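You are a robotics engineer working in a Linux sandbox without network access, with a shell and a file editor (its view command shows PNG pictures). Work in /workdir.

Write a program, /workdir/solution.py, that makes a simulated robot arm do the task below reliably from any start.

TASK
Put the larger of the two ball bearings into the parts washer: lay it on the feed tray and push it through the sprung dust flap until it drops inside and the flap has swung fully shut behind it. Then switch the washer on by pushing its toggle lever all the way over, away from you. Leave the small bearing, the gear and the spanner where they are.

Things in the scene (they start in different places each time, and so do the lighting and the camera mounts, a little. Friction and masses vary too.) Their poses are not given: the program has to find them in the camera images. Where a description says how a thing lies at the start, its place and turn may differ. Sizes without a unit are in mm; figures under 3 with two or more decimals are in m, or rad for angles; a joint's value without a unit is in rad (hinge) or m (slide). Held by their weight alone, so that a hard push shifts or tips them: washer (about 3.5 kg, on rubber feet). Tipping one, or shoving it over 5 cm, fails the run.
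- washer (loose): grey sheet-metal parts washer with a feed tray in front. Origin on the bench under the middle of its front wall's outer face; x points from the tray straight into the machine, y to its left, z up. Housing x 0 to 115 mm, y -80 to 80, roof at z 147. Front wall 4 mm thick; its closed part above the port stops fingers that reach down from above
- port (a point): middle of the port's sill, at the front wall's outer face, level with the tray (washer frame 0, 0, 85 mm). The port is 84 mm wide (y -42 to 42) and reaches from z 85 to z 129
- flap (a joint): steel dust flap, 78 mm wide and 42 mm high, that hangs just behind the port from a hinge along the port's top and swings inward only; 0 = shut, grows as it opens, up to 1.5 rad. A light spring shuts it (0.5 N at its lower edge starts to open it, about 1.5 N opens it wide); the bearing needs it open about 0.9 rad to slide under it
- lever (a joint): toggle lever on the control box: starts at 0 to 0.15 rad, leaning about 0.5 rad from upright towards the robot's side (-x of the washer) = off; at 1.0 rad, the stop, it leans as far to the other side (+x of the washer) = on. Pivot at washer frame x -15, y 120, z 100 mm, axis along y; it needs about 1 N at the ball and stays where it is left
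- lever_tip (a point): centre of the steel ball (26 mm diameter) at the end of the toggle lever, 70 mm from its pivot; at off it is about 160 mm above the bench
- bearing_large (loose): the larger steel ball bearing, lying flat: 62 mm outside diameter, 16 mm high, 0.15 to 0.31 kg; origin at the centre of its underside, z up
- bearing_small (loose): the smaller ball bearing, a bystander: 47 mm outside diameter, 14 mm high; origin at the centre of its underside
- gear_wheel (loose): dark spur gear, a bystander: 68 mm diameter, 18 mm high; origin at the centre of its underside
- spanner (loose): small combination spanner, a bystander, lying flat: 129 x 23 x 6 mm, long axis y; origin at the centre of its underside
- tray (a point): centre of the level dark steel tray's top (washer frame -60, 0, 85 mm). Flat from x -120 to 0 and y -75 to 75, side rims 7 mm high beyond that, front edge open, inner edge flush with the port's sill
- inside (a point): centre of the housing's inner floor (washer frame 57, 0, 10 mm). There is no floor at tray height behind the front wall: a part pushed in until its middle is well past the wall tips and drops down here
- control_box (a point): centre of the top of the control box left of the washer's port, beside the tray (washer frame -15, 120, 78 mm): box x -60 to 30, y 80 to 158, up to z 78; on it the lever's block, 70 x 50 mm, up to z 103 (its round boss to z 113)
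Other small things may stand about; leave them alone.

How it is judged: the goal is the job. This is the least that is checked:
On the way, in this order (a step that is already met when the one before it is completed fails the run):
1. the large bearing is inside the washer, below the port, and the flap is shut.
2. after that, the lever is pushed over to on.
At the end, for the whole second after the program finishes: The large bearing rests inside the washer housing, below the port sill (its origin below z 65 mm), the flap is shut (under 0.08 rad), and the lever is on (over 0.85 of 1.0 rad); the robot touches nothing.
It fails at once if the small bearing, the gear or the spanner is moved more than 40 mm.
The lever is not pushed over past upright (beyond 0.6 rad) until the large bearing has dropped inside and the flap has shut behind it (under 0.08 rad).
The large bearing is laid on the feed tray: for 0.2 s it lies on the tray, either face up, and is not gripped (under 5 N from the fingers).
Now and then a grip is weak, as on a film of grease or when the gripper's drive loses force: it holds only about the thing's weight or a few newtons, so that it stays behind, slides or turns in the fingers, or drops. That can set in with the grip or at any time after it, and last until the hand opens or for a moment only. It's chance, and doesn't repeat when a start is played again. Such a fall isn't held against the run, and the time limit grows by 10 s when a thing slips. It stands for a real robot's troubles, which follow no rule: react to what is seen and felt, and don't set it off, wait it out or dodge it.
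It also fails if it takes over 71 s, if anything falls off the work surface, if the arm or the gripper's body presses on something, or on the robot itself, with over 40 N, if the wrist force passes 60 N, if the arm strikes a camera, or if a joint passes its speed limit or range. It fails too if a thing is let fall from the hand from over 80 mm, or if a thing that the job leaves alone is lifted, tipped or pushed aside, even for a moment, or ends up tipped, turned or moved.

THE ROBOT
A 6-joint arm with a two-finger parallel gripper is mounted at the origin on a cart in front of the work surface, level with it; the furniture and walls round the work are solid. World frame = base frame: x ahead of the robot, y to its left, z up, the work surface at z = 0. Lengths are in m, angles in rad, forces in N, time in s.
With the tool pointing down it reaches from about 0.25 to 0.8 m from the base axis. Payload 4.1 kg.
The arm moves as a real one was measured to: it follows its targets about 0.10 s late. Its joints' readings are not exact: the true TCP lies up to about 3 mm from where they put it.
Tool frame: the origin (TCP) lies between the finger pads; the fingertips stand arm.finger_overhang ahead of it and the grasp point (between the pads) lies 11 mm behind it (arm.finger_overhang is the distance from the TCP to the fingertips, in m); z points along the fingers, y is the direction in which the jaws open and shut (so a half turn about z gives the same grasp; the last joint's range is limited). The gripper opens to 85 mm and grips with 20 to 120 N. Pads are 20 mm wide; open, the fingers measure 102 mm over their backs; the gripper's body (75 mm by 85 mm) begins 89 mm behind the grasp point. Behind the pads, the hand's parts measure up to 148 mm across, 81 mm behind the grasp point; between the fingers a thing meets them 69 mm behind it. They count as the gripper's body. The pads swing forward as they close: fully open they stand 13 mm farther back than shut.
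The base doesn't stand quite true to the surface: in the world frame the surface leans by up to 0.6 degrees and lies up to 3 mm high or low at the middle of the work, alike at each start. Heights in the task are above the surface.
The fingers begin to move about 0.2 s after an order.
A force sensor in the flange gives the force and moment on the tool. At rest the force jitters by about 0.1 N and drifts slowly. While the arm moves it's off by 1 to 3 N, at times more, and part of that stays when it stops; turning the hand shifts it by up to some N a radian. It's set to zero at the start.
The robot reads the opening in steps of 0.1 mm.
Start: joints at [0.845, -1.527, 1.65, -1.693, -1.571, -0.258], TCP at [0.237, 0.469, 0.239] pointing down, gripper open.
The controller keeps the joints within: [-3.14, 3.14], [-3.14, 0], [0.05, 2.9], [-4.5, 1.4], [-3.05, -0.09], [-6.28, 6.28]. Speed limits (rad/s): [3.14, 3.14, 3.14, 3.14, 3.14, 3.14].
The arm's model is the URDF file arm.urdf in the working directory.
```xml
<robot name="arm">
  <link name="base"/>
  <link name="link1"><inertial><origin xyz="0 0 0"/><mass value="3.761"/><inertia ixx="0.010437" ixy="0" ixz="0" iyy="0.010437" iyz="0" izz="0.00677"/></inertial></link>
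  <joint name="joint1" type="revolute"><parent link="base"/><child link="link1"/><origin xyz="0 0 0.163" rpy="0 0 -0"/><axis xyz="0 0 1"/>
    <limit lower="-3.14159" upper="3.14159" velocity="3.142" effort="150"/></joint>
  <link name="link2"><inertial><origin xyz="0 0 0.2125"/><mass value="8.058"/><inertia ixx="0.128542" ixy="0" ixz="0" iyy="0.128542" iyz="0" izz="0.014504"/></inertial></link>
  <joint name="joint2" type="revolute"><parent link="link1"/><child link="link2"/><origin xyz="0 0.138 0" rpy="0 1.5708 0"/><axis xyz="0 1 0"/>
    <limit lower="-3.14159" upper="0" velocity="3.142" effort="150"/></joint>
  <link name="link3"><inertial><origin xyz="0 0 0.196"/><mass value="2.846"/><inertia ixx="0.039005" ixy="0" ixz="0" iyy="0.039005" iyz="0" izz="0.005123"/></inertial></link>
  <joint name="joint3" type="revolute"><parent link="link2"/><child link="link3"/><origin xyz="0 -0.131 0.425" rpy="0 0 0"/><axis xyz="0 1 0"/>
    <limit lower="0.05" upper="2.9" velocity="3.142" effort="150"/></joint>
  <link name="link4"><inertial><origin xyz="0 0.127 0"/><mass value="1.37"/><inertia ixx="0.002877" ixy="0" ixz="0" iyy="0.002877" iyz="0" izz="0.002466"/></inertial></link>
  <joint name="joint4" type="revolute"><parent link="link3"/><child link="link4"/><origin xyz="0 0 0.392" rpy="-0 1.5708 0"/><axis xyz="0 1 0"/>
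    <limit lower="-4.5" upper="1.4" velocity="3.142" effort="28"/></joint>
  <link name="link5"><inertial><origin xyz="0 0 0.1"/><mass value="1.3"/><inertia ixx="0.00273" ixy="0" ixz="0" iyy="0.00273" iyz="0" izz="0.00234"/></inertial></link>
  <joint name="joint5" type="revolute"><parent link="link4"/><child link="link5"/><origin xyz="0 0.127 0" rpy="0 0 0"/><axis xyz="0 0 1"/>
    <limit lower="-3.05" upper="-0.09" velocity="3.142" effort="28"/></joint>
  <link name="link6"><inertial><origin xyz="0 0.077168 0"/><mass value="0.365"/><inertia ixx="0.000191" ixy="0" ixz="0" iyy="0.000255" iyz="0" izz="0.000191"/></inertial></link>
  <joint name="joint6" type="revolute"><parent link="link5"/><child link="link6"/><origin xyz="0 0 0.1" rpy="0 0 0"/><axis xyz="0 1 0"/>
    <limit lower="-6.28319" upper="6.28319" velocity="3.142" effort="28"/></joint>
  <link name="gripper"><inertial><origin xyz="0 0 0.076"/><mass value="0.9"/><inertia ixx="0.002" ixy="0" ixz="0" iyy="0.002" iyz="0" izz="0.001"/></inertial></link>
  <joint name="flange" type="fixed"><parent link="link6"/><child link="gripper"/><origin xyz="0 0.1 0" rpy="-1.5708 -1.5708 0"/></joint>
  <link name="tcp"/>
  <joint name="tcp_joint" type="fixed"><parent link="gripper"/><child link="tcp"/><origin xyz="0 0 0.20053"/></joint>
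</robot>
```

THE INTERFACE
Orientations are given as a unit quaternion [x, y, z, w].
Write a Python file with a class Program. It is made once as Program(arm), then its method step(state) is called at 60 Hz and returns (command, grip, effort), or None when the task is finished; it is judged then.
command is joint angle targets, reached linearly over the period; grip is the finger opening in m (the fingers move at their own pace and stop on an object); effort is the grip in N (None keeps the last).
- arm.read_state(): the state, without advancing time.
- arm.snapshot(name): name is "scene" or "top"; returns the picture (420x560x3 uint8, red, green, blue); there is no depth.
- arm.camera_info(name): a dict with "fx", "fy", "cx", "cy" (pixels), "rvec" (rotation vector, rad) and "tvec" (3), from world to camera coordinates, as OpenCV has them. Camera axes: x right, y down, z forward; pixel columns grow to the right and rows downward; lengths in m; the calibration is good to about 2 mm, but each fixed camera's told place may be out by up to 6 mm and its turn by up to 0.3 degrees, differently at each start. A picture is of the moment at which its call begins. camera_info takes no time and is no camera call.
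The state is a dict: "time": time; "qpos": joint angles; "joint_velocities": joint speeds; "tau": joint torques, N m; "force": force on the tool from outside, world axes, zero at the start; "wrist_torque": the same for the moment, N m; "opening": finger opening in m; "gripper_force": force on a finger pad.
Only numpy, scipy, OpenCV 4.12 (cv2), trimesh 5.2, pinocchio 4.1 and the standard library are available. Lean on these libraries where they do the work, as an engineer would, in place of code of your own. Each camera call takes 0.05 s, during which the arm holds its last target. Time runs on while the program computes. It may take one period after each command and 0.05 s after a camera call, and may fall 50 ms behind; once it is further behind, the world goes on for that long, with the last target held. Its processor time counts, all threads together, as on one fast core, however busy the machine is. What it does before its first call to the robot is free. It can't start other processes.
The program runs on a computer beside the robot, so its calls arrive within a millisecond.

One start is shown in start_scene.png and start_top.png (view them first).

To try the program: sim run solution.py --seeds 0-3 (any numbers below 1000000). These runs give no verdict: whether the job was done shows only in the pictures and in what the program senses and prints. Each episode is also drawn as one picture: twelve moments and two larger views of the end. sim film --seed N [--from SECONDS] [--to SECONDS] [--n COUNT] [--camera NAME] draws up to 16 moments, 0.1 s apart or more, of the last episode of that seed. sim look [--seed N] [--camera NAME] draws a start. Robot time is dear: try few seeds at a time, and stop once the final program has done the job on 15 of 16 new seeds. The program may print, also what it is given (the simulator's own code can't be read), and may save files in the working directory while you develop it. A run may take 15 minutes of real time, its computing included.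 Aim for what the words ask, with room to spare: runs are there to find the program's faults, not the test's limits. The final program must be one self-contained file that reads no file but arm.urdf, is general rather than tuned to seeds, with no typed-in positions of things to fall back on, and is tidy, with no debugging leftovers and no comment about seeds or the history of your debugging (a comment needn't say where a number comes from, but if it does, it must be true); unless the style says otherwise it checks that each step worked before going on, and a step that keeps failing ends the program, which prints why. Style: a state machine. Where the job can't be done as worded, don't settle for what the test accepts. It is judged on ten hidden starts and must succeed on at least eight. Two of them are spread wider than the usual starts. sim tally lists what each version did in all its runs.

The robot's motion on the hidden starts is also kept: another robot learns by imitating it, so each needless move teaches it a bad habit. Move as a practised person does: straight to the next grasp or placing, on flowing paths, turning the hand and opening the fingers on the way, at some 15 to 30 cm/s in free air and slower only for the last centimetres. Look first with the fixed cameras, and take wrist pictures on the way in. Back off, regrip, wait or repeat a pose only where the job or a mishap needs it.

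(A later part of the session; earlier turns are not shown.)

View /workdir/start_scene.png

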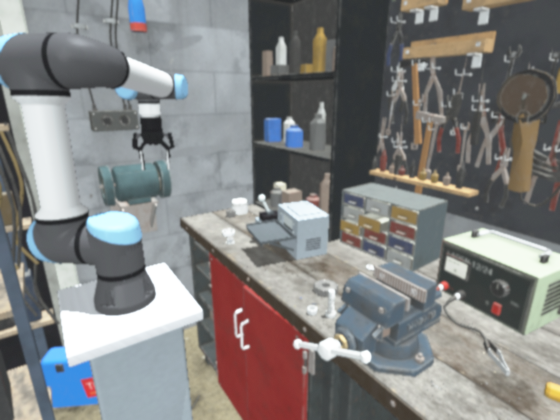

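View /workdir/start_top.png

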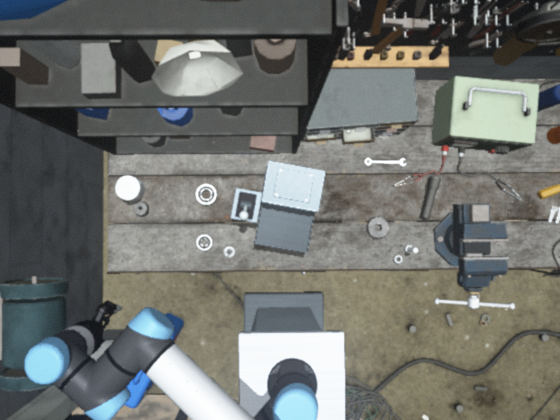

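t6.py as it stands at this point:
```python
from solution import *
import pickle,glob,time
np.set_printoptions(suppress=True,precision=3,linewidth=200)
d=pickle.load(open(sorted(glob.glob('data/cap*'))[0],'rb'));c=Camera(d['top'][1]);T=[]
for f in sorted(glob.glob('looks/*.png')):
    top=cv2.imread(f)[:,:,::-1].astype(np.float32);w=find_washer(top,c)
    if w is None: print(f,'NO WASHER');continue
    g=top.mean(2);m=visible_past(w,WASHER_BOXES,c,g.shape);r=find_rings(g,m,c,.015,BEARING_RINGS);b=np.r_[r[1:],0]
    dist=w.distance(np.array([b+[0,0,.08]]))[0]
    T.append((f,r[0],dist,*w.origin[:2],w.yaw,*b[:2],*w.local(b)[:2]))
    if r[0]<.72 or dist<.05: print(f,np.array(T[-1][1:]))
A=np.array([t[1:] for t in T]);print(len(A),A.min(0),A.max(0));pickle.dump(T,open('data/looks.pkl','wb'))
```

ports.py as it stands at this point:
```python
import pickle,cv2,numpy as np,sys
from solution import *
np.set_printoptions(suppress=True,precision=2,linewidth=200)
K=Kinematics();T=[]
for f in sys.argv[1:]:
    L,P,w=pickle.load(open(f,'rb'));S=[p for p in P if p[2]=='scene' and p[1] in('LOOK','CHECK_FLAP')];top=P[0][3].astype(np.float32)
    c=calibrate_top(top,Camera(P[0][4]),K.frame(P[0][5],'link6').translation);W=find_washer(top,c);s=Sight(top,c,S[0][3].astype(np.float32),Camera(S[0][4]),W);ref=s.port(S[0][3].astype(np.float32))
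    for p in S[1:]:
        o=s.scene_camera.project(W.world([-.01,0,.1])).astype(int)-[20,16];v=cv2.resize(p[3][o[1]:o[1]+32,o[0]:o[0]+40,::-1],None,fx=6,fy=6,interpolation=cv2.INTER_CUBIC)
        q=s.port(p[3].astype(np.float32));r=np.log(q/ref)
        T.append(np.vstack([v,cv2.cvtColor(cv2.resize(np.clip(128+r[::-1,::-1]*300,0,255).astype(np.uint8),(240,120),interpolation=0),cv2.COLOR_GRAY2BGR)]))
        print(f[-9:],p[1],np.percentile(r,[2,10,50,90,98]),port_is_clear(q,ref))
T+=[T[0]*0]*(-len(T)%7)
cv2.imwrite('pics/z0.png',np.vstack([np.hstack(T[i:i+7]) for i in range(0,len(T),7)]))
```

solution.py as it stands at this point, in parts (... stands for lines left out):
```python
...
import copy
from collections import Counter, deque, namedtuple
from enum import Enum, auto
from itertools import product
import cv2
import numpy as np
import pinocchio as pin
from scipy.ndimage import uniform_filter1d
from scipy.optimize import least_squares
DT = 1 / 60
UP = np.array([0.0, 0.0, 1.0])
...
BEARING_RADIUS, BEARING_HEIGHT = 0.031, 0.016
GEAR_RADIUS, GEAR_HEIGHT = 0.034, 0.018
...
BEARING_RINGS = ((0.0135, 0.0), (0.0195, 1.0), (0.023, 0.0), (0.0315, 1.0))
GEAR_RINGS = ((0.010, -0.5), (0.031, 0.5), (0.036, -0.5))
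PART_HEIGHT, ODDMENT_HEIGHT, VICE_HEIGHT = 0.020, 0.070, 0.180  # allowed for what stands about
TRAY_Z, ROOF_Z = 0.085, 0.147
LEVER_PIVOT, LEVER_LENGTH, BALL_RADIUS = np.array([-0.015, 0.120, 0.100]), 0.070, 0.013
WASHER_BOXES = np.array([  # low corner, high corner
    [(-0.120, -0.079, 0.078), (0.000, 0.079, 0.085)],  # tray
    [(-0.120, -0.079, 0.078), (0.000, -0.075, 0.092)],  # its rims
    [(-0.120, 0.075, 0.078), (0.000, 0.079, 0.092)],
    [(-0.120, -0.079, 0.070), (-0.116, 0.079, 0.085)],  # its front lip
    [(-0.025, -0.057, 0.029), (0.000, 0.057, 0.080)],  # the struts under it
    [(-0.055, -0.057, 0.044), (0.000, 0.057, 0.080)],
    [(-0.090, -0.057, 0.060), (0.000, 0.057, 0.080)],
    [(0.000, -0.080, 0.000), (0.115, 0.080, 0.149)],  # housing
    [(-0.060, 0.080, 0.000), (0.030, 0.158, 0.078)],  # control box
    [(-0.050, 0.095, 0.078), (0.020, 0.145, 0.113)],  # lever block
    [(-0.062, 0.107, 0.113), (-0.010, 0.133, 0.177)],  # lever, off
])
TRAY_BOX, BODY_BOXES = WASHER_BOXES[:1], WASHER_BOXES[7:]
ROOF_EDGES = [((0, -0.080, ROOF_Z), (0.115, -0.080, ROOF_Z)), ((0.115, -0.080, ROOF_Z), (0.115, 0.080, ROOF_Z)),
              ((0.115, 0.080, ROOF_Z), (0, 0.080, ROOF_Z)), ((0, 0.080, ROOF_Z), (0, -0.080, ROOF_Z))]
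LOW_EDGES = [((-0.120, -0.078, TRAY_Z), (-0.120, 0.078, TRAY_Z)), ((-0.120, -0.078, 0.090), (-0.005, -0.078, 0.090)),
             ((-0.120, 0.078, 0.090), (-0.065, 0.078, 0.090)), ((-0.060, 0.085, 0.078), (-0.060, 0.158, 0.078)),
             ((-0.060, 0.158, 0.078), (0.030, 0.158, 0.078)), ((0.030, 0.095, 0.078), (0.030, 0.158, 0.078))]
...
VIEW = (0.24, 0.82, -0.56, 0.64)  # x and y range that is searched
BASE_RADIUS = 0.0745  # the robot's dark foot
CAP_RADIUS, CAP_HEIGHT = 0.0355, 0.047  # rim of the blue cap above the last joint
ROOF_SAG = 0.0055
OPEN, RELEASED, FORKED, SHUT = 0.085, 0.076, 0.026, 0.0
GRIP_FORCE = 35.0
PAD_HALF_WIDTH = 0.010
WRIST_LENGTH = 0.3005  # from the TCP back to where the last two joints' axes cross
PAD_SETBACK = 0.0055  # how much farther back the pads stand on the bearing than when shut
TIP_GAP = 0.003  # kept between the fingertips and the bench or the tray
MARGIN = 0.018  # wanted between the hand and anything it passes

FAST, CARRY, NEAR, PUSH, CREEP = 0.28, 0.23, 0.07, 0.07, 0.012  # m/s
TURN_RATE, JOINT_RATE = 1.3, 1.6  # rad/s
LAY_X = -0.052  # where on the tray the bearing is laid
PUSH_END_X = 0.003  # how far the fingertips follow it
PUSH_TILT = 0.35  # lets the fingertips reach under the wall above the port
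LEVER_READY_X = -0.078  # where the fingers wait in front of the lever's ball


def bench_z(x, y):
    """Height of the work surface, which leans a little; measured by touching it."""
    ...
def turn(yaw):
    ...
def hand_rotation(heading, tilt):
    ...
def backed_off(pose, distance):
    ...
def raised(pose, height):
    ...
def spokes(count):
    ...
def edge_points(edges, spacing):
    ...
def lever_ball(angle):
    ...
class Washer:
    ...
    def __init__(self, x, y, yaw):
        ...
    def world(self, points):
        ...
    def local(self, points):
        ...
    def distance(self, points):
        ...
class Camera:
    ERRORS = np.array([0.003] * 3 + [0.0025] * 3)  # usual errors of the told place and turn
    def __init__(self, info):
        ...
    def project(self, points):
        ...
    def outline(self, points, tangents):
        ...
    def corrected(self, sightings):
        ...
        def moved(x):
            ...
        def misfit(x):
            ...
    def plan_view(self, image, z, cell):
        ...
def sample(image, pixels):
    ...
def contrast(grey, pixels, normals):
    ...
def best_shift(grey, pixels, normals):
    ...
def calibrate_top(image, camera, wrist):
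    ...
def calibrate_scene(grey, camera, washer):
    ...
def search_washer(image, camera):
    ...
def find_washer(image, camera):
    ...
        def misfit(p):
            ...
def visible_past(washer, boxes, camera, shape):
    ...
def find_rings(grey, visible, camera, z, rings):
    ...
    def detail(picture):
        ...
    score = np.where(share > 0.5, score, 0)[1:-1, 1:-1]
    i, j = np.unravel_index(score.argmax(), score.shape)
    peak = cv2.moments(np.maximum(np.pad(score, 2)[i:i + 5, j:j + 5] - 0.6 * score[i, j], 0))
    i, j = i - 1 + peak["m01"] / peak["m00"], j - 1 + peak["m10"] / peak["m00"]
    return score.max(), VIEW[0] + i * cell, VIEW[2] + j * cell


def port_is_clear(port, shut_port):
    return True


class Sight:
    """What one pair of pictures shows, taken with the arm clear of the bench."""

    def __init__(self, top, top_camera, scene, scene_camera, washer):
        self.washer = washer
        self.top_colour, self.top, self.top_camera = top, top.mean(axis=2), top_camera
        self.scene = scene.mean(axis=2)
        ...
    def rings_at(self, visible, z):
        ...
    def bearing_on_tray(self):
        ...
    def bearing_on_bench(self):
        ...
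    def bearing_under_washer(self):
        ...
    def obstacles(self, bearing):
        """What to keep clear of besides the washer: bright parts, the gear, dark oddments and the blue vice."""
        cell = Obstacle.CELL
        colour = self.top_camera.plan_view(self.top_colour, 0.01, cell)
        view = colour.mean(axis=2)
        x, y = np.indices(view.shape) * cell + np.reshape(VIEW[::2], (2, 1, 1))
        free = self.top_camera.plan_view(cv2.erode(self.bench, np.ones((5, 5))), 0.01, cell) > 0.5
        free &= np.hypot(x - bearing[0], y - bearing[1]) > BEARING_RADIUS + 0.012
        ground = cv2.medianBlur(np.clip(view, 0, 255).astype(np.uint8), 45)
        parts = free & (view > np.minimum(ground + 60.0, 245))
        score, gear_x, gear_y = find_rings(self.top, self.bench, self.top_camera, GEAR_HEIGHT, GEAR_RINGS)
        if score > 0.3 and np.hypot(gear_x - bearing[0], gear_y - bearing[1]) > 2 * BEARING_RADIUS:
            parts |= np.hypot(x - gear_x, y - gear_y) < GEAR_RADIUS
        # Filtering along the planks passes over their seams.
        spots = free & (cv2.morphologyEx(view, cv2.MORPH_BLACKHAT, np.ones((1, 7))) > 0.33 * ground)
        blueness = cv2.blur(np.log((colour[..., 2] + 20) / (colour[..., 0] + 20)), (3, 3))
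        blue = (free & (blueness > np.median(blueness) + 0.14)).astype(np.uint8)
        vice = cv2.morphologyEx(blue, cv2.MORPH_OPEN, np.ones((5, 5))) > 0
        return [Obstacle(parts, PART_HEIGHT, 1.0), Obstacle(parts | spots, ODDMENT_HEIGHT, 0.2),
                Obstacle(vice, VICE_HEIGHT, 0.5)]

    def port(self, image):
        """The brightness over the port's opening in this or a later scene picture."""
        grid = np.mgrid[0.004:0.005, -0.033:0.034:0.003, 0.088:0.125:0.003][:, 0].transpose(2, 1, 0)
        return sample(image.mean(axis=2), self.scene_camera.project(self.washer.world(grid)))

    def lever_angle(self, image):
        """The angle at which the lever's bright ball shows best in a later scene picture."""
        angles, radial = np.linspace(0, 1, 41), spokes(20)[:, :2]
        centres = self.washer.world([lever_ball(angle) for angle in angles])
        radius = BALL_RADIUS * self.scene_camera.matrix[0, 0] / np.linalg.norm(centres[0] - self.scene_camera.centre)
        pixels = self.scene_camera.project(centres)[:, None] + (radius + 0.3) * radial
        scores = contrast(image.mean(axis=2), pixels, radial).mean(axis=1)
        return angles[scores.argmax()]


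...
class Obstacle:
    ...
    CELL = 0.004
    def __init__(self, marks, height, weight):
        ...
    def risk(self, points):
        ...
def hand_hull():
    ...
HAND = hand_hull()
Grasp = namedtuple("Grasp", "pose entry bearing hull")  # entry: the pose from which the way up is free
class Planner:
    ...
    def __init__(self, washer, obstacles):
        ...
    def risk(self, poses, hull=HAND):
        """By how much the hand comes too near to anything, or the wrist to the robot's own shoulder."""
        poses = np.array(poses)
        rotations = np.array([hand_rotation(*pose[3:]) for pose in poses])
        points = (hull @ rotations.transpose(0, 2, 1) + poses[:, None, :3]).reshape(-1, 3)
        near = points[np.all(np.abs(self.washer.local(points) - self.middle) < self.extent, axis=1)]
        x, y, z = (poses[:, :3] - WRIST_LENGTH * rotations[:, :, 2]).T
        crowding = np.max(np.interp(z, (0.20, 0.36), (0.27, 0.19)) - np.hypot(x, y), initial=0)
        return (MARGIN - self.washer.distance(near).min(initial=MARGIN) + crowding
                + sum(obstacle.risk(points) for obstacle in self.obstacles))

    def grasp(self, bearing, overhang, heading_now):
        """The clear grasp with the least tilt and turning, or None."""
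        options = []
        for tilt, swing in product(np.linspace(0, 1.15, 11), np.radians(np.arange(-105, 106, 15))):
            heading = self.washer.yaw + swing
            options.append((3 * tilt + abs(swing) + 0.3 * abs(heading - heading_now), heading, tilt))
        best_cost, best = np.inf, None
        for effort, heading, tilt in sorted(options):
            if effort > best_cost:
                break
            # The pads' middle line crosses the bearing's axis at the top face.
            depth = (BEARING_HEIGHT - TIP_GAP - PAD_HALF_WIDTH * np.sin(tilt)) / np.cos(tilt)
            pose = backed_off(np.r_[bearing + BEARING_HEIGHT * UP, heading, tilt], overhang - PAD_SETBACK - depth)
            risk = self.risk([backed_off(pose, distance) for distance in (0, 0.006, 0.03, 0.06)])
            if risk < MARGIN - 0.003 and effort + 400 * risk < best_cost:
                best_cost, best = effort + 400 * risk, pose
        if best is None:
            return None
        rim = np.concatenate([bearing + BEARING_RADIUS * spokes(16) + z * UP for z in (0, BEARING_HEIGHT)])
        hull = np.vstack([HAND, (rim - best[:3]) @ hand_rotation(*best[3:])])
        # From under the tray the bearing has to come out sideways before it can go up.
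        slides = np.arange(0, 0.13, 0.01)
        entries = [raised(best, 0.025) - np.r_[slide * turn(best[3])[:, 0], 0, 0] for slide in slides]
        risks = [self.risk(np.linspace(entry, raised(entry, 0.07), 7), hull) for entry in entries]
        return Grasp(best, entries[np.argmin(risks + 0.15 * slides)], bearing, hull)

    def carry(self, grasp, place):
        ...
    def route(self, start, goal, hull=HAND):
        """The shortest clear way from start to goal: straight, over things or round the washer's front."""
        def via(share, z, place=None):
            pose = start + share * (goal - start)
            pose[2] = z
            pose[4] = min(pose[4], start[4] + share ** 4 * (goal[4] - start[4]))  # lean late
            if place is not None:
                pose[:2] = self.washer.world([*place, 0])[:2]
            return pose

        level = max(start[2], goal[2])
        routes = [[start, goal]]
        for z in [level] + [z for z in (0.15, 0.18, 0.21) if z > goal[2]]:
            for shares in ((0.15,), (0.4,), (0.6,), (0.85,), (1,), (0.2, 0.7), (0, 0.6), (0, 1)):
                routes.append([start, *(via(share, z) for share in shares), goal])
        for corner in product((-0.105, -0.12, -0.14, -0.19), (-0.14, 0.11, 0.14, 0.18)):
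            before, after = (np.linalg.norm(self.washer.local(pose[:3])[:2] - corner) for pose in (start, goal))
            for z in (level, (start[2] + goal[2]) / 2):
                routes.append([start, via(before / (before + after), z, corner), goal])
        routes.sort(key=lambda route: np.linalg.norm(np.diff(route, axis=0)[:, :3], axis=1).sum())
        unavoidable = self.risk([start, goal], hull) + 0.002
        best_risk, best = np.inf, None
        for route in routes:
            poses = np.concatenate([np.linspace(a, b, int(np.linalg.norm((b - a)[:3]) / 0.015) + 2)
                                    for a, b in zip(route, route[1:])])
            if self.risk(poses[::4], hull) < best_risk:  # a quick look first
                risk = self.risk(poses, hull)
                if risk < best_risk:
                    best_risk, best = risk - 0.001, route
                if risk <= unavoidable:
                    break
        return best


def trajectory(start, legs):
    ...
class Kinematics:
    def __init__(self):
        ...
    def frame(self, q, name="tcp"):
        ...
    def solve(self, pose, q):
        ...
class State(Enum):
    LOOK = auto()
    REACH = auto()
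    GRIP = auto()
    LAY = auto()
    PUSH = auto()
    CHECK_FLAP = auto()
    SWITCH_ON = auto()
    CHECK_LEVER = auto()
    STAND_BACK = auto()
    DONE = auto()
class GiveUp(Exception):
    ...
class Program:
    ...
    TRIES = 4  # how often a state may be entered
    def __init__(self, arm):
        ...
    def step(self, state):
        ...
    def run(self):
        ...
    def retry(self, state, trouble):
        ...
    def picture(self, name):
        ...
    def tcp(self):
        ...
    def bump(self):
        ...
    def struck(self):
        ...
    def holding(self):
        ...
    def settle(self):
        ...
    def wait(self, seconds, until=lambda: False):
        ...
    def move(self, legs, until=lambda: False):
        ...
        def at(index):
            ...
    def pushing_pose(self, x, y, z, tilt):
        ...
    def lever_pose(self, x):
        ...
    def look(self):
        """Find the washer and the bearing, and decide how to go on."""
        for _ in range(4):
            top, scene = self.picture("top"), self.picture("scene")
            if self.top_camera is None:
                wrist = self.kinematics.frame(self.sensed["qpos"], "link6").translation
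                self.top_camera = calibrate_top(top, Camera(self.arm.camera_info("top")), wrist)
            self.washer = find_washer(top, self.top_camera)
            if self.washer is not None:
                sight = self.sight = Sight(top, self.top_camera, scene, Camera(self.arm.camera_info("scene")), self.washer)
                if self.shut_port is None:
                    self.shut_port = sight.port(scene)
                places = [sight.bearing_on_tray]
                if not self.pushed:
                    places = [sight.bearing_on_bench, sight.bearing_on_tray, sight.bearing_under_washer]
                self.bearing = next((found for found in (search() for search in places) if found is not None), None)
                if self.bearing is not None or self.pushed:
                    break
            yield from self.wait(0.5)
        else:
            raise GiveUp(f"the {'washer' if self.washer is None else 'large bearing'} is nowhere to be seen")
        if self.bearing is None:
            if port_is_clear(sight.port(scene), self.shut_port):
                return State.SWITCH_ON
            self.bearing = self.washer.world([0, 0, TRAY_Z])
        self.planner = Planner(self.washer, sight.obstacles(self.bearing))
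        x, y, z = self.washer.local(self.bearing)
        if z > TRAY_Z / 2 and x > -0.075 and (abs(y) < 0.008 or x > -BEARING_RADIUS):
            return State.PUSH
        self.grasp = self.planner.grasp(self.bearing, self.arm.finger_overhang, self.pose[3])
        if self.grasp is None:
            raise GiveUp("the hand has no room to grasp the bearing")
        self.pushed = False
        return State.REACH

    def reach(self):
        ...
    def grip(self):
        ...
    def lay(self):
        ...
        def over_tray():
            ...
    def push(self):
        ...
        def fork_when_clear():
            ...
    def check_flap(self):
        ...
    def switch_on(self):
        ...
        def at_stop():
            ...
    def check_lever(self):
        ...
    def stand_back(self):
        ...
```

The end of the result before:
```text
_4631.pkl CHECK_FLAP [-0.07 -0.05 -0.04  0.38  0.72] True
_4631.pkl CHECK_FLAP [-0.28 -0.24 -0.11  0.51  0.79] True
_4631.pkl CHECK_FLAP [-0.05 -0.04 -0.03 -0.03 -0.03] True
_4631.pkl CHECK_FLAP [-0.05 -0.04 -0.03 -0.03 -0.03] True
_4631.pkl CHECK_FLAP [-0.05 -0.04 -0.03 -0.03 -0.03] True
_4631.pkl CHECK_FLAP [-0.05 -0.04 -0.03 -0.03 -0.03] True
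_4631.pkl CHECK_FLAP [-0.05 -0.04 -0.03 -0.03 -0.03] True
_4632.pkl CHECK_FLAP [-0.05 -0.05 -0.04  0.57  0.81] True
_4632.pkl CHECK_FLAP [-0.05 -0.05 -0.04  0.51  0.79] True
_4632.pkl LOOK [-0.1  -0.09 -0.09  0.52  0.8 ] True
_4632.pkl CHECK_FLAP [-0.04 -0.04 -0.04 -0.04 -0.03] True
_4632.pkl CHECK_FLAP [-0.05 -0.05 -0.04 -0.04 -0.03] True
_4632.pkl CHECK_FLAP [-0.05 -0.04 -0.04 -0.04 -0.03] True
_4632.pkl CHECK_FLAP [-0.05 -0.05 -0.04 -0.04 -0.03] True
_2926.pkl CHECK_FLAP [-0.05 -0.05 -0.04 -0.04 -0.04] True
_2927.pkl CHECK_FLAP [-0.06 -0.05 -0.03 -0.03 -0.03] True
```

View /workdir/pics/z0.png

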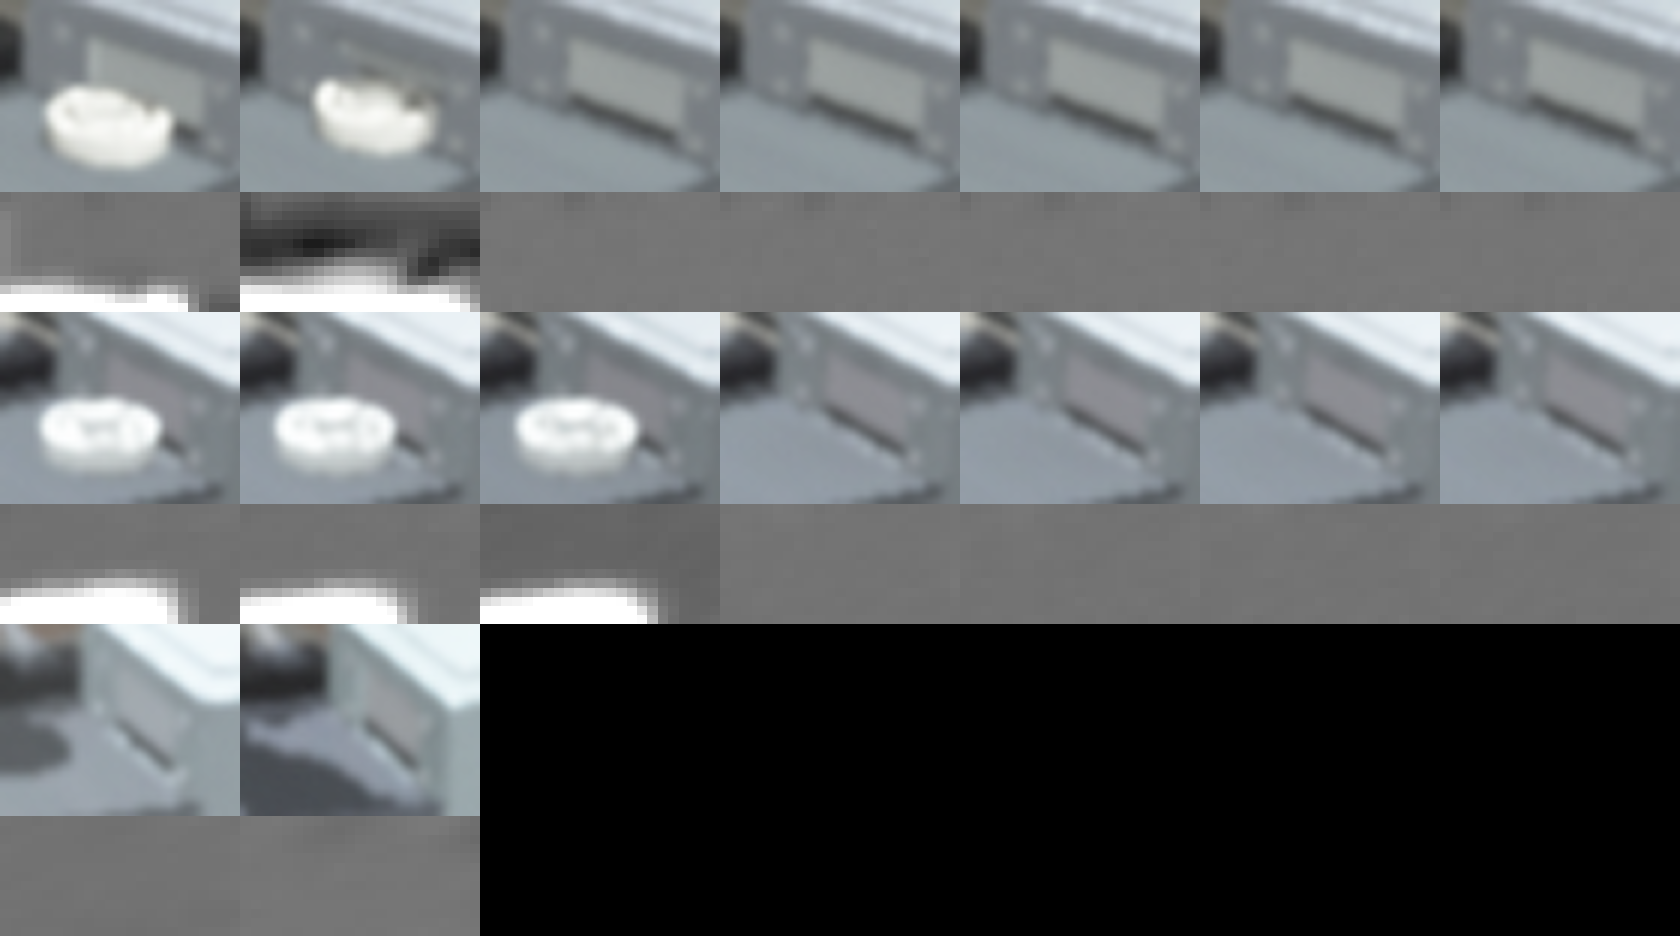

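```bash
cd /workdir; python - <<'E'
s=open('solution.py').read()
def rep(a,b):
    global s
    assert s.count(a)==1,a
    s=s.replace(a,b)
def between(a,b,new):
    global s
    i=s.index(a);j=s.index(b,i);s=s[:i]+new+s[j:]
between("def port_is_clear(","class Sight:",'''Feed = namedtuple("Feed", "port tray roof")  # brightness samples from the scene camera


def feed_is_clear(now, empty):
    """Whether the tray is bare and the port shows only its flap: a bearing there is a new, bright patch."""
    flap = np.median(now.port[len(now.port) // 2:])
    bright = max(0.82 * np.percentile(now.roof, 75), 1.15 * flap)
    return all(np.mean((seen > bright) & (seen > 1.25 * before)) < 0.02
               for seen, before in ((now.port, empty.port), (now.tray, empty.tray)))


''')
between("    def port(self, image)","    def lever_angle",'''    def feed(self, image):
        """The port (from the sill up), the tray and the roof in this or a later scene picture."""
        grey = image.mean(axis=2)

        def patch(xs, ys, zs):
            return sample(grey, self.scene_camera.project(self.washer.world([p[::-1] for p in product(zs, ys, xs)])))

        across = np.linspace(-0.033, 0.033, 23)
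        return Feed(port=patch([0.004], across, np.linspace(0.086, 0.122, 13)),
                    tray=patch(np.linspace(-0.110, -0.010, 21), 1.8 * across, [TRAY_Z + 0.004]),
                    roof=patch(np.linspace(0.020, 0.100, 9), 1.8 * across, [ROOF_Z - ROOF_SAG]))

''')
s=s.replace("port_is_clear(","feed_is_clear(").replace("sight.port(","sight.feed(").replace("shut_port","empty_feed")
between("        for corner in product(","        routes.sort(",'''        for x in (-0.11, -0.125, -0.14, -0.16):
            for ys in ((-0.12,), (0.07,), (0.10,), (0.13,), (0.16, 0.08), (0.19, 0.08)):
                places = np.array([self.washer.local(start[:3])[:2], *((x, y) for y in ys),
                                   self.washer.local(goal[:3])[:2]])
                way = np.cumsum(np.linalg.norm(np.diff(places, axis=0), axis=1))
                routes.append([start, *(via(s / way[-1], level, p) for s, p in zip(way, places[1:-1])), goal])
''')
between("        return (MARGIN - self.washer.distance(near)","    def grasp(self",'''        gap = self.washer.distance(near).min(initial=MARGIN)
        return (MARGIN - gap + 10 * max(0.004 - gap, 0) + crowding
                + sum(obstacle.risk(points) for obstacle in self.obstacles))

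''')
rep("options.append((3 * tilt + abs(swing) + 0.3 * abs(heading - heading_now), heading, tilt))","effort = 3 * tilt + 5 * tilt ** 3 + abs(swing) + 0.3 * abs(heading - heading_now)\n            options.append((effort, heading, tilt))")
rep("""            if risk < MARGIN - 0.003 and effort + 400 * risk < best_cost:
                best_cost, best = effort + 400 * risk, pose""","""            cost = effort + (risk / 0.005) ** 2
            if risk < MARGIN and cost < best_cost:
                best_cost, best = cost, pose""")
rep("risks + 0.15 * slides","risks + 0.12 * slides")
rep("ODDMENT_HEIGHT, 0.2)","ODDMENT_HEIGHT, 0.3)")
rep("PUSH_END_X = 0.003","PUSH_END_X = 0.0")
open('solution.py','w').write(s)
E
sed -i 's/s\.port(/s.feed(/g; s/r=np.log(q\/ref)/r=np.log(q.port\/ref.port).reshape(13,23)/; s/port_is_clear/feed_is_clear/' ports.py;  python ports.py data/run_16454_4631.pkl data/run_16451_4632.pkl data/run_16037*; OMP_NUM_THREADS=1 python t5.py; python t6.py
```

View /workdir/pics/m0.png

```text
_4631.pkl CHECK_FLAP [-0.08 -0.05 -0.04  0.56  0.88] False
_4631.pkl CHECK_FLAP [-0.28 -0.24 -0.12  0.67  0.92] False
_4631.pkl CHECK_FLAP [-0.05 -0.04 -0.03 -0.03 -0.03] True
_4631.pkl CHECK_FLAP [-0.05 -0.04 -0.03 -0.03 -0.03] True
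_4631.pkl CHECK_FLAP [-0.05 -0.04 -0.03 -0.03 -0.03] True
_4631.pkl CHECK_FLAP [-0.05 -0.04 -0.03 -0.03 -0.03] True
_4631.pkl CHECK_FLAP [-0.05 -0.04 -0.03 -0.03 -0.03] True
_4632.pkl CHECK_FLAP [-0.05 -0.05 -0.04  0.65  0.82] False
_4632.pkl CHECK_FLAP [-0.05 -0.05 -0.04  0.62  0.81] False
_4632.pkl LOOK [-0.1  -0.09 -0.08  0.63  0.81] False
_4632.pkl CHECK_FLAP [-0.05 -0.04 -0.04 -0.04 -0.03] True
_4632.pkl CHECK_FLAP [-0.05 -0.05 -0.04 -0.04 -0.03] True
_4632.pkl CHECK_FLAP [-0.05 -0.04 -0.04 -0.04 -0.03] True
_4632.pkl CHECK_FLAP [-0.05 -0.05 -0.04 -0.04 -0.03] True
_2926.pkl CHECK_FLAP [-0.05 -0.05 -0.04 -0.04 -0.04] True
_2927.pkl CHECK_FLAP [-0.06 -0.04 -0.03 -0.03 -0.02] True
0 [ 0.009 -0.177] [0. 0.] slide 0.00 risk 0.0 0.0 0.0 self 0.356 qd 0.7 1 2 3.9 2.3 lever 0.1 [0.13 0.04 0.03 0.02]
1 [-0.019  0.342] [0. 0.] slide 0.00 risk 0.0 0.0 0.0 self 0.347 qd 0.6 0 2 2.1 3.2 lever 0.1 [0.13 0.05 0.   0.04]
2 [-0.079  0.372] [0. 0.] slide 0.00 risk 0.0 0.0 0.0 self 0.350 qd 0.7 0 2 1.8 3.4 lever 0.15 [0.16 0.06 0.   0.07]
3 [-0.053  0.247] [0. 0.] slide 0.00 risk 3.1 3.1 3.1 self 0.368 qd 0.6 0 2 2.5 2.8 lever 0.02 [0.13 0.04 0.   0.04]
4 [-0.078 -0.131] [1.31 0.  ] slide 0.00 risk 0.0 0.0 0.0 self 0.331 qd 1.6 1 2 3.6 1.9 lever 0.12 [0.14 0.06 0.06 0.01]
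5 [-0.119  0.322] [0. 0.] slide 0.00 risk 0.1 0.1 0.1 self 0.333 qd 1.0 0 2 1.8 3.1 lever 0.02 [0.16 0.05 0.   0.06]
6 [-0.074  0.222] [-0.26  0.12] slide 0.00 risk 2.5 2.5 2.5 self 0.355 qd 0.8 0 2 2.3 2.7 lever 0.05 [0.12 0.05 0.   0.04]
7 [-0.037 -0.335] [0. 0.] slide 0.00 risk 0.0 0.0 0.6 self 0.317 qd 0.8 0 1 3.8 2.1 lever 0.05 [0.11 0.04 0.   0.01]
8 [ 0.017 -0.17 ] [0. 0.] slide 0.00 risk 2.4 2.4 2.4 self 0.353 qd 0.8 1 2 4.2 2.3 lever 0.05 [0.12 0.05 0.04 0.02]
9 [-0.008  0.404] [0. 0.] slide 0.00 risk 0.0 0.4 0.0 self 0.348 qd 0.6 1 2 1.9 3.5 lever 0.08 [0.12 0.05 0.   0.05]
10 [0.019 0.4  ] [0.26 0.  ] slide 0.00 risk 1.6 4.2 1.6 self 0.337 qd 0.6 0 2 2.4 3.5 lever 0.08 [0.12 0.05 0.   0.07]
11 [0.058 0.428] [0. 0.] slide 0.00 risk 0.0 1.4 0.0 self 0.342 qd 0.6 1 2 2.0 3.6 lever 0.18 [0.12 0.05 0.   0.05]
12 [-0.1    0.301] [0.26 0.  ] slide 0.00 risk 0.1 0.1 0.1 self 0.358 qd 0.6 0 2 1.9 3.0 lever 0.15 [0.12 0.05 0.   0.05]
13 [0.031 0.397] [0. 0.] slide 0.00 risk 1.8 1.8 1.8 self 0.372 qd 0.6 0 2 2.1 3.5 lever 0.15 [0.12 0.05 0.   0.04]
14 [-0.086  0.287] [0. 0.] slide 0.00 risk 0.0 0.0 0.0 self 0.354 qd 0.6 0 2 2.1 3.0 lever 0.02 [0.12 0.04 0.   0.04]
15 [-0.208  0.26 ] [0. 0.] slide 0.00 risk 0.0 2.1 0.0 self 0.349 qd 0.8 1 2 1.9 3.0 lever 0.12 [0.11 0.04 0.   0.05]
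16 [-0.047  0.332] [0. 0.] slide 0.00 risk 0.0 0.0 0.0 self 0.373 qd 0.6 0 2 2.3 3.2 lever 0.1 [0.11 0.04 0.   0.04]
17 [-0.059  0.295] [0. 0.] slide 0.00 risk 0.0 0.0 0.0 self 0.366 qd 0.6 0 2 2.2 3.0 lever 0.08 [0.12 0.05 0.   0.04]
18 [-0.097  0.224] [0. 0.] slide 0.00 risk 0.0 1.2 0.0 self 0.363 qd 0.6 0 2 2.2 2.7 lever 0.08 [0.12 0.04 0.   0.04]
19 [0.092 0.255] [0. 0.] slide 0.00 risk 0.0 0.0 0.0 self 0.335 qd 0.7 0 2 2.4 3.0 lever 0.0 [0.11 0.05 0.   0.03]
20 [0.028 0.271] [0. 0.] slide 0.02 risk 3.0 3.0 3.0 self 0.361 qd 0.6 0 2 2.4 3.0 lever 0.05 [0.12 0.04 0.   0.03]
21 [-0.135 -0.191] [0. 0.] slide 0.00 risk 0.0 0.0 0.0 self 0.320 qd 0.8 1 2 3.5 1.7 lever 0.12 [0.12 0.05 0.01 0.01]
22 [0.077 0.383] [0. 0.] slide 0.00 risk 0.0 0.0 0.0 self 0.364 qd 0.6 0 2 2.4 3.5 lever 0.05 [0.13 0.04 0.   0.04]
23 [-0.038  0.383] [0.79 0.  ] slide 0.00 risk 2.0 4.2 2.0 self 0.368 qd 0.6 0 2 2.3 3.4 lever 0.08 [0.12 0.05 0.01 0.06]
24 [-0.064 -0.068] [1.57 0.69] slide 0.06 risk 11.6 11.6 11.5 self 0.231 qd 2.1 1 2 4.1 2.4 lever 0.08 [0.2  0.1  0.01 0.01]
25 [0.159 0.404] [0. 0.] slide 0.00 risk 0.0 0.0 0.0 self 0.353 qd 0.6 0 2 2.5 3.7 lever 0.18 [0.12 0.04 0.   0.04]
26 [-0.101  0.272] [0. 0.] slide 0.00 risk 0.0 0.0 0.0 self 0.333 qd 0.7 1 2 2.2 2.9 lever 0.02 [0.12 0.04 0.   0.04]
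27 [-0.063  0.461] [0. 0.] slide 0.00 risk 0.0 0.0 0.0 self 0.352 qd 0.6 0 2 2.0 3.7 lever 0.2 [0.12 0.04 0.   0.04]
28 [0.043 0.277] [0. 0.] slide 0.00 risk 0.0 0.0 0.0 self 0.352 qd 0.6 0 2 2.4 3.0 lever 0.02 [0.12 0.04 0.   0.04]
29 [-0.076 -0.042] [0.   1.15] slide 0.09 risk 14.3 20.9 19.1 self 0.136 qd 3.5 1 2 4.3 1.9 lever 0.08 [0.21 0.12 0.01 0.03]
30 [-0.06  -0.094] [1.31 0.57] slide 0.04 risk 2.9 6.3 4.4 self 0.228 qd 2.1 1 2 4.0 2.1 lever 0.05 [0.21 0.07 0.04 0.01]
looks/109.png NO WASHER
looks/111.png [ 0.545  0.353  0.503 -0.198  0.073  0.574  0.31   0.108  0.502]
looks/187.png [ 0.479  0.019  0.489 -0.139 -0.171  0.415 -0.226 -0.058 -0.098]
looks/199.png NO WASHER
looks/211.png [ 0.856  0.025  0.495 -0.127  0.035  0.432 -0.234 -0.067 -0.104]
looks/234.png [ 0.705  0.216  0.559 -0.035 -0.116  0.443  0.331 -0.158  0.35 ]
looks/236.png [ 0.807  0.048  0.466 -0.052  0.111  0.363 -0.191 -0.118 -0.127]
looks/266.png [ 0.785  0.048  0.561 -0.131 -0.138  0.505 -0.251 -0.039 -0.127]
198 [ 0.479  0.019  0.44  -0.198 -0.297  0.363 -0.361 -0.199 -0.45 ] [0.908 0.431 0.586 0.122 0.219 0.644 0.426 0.209 0.589]
```

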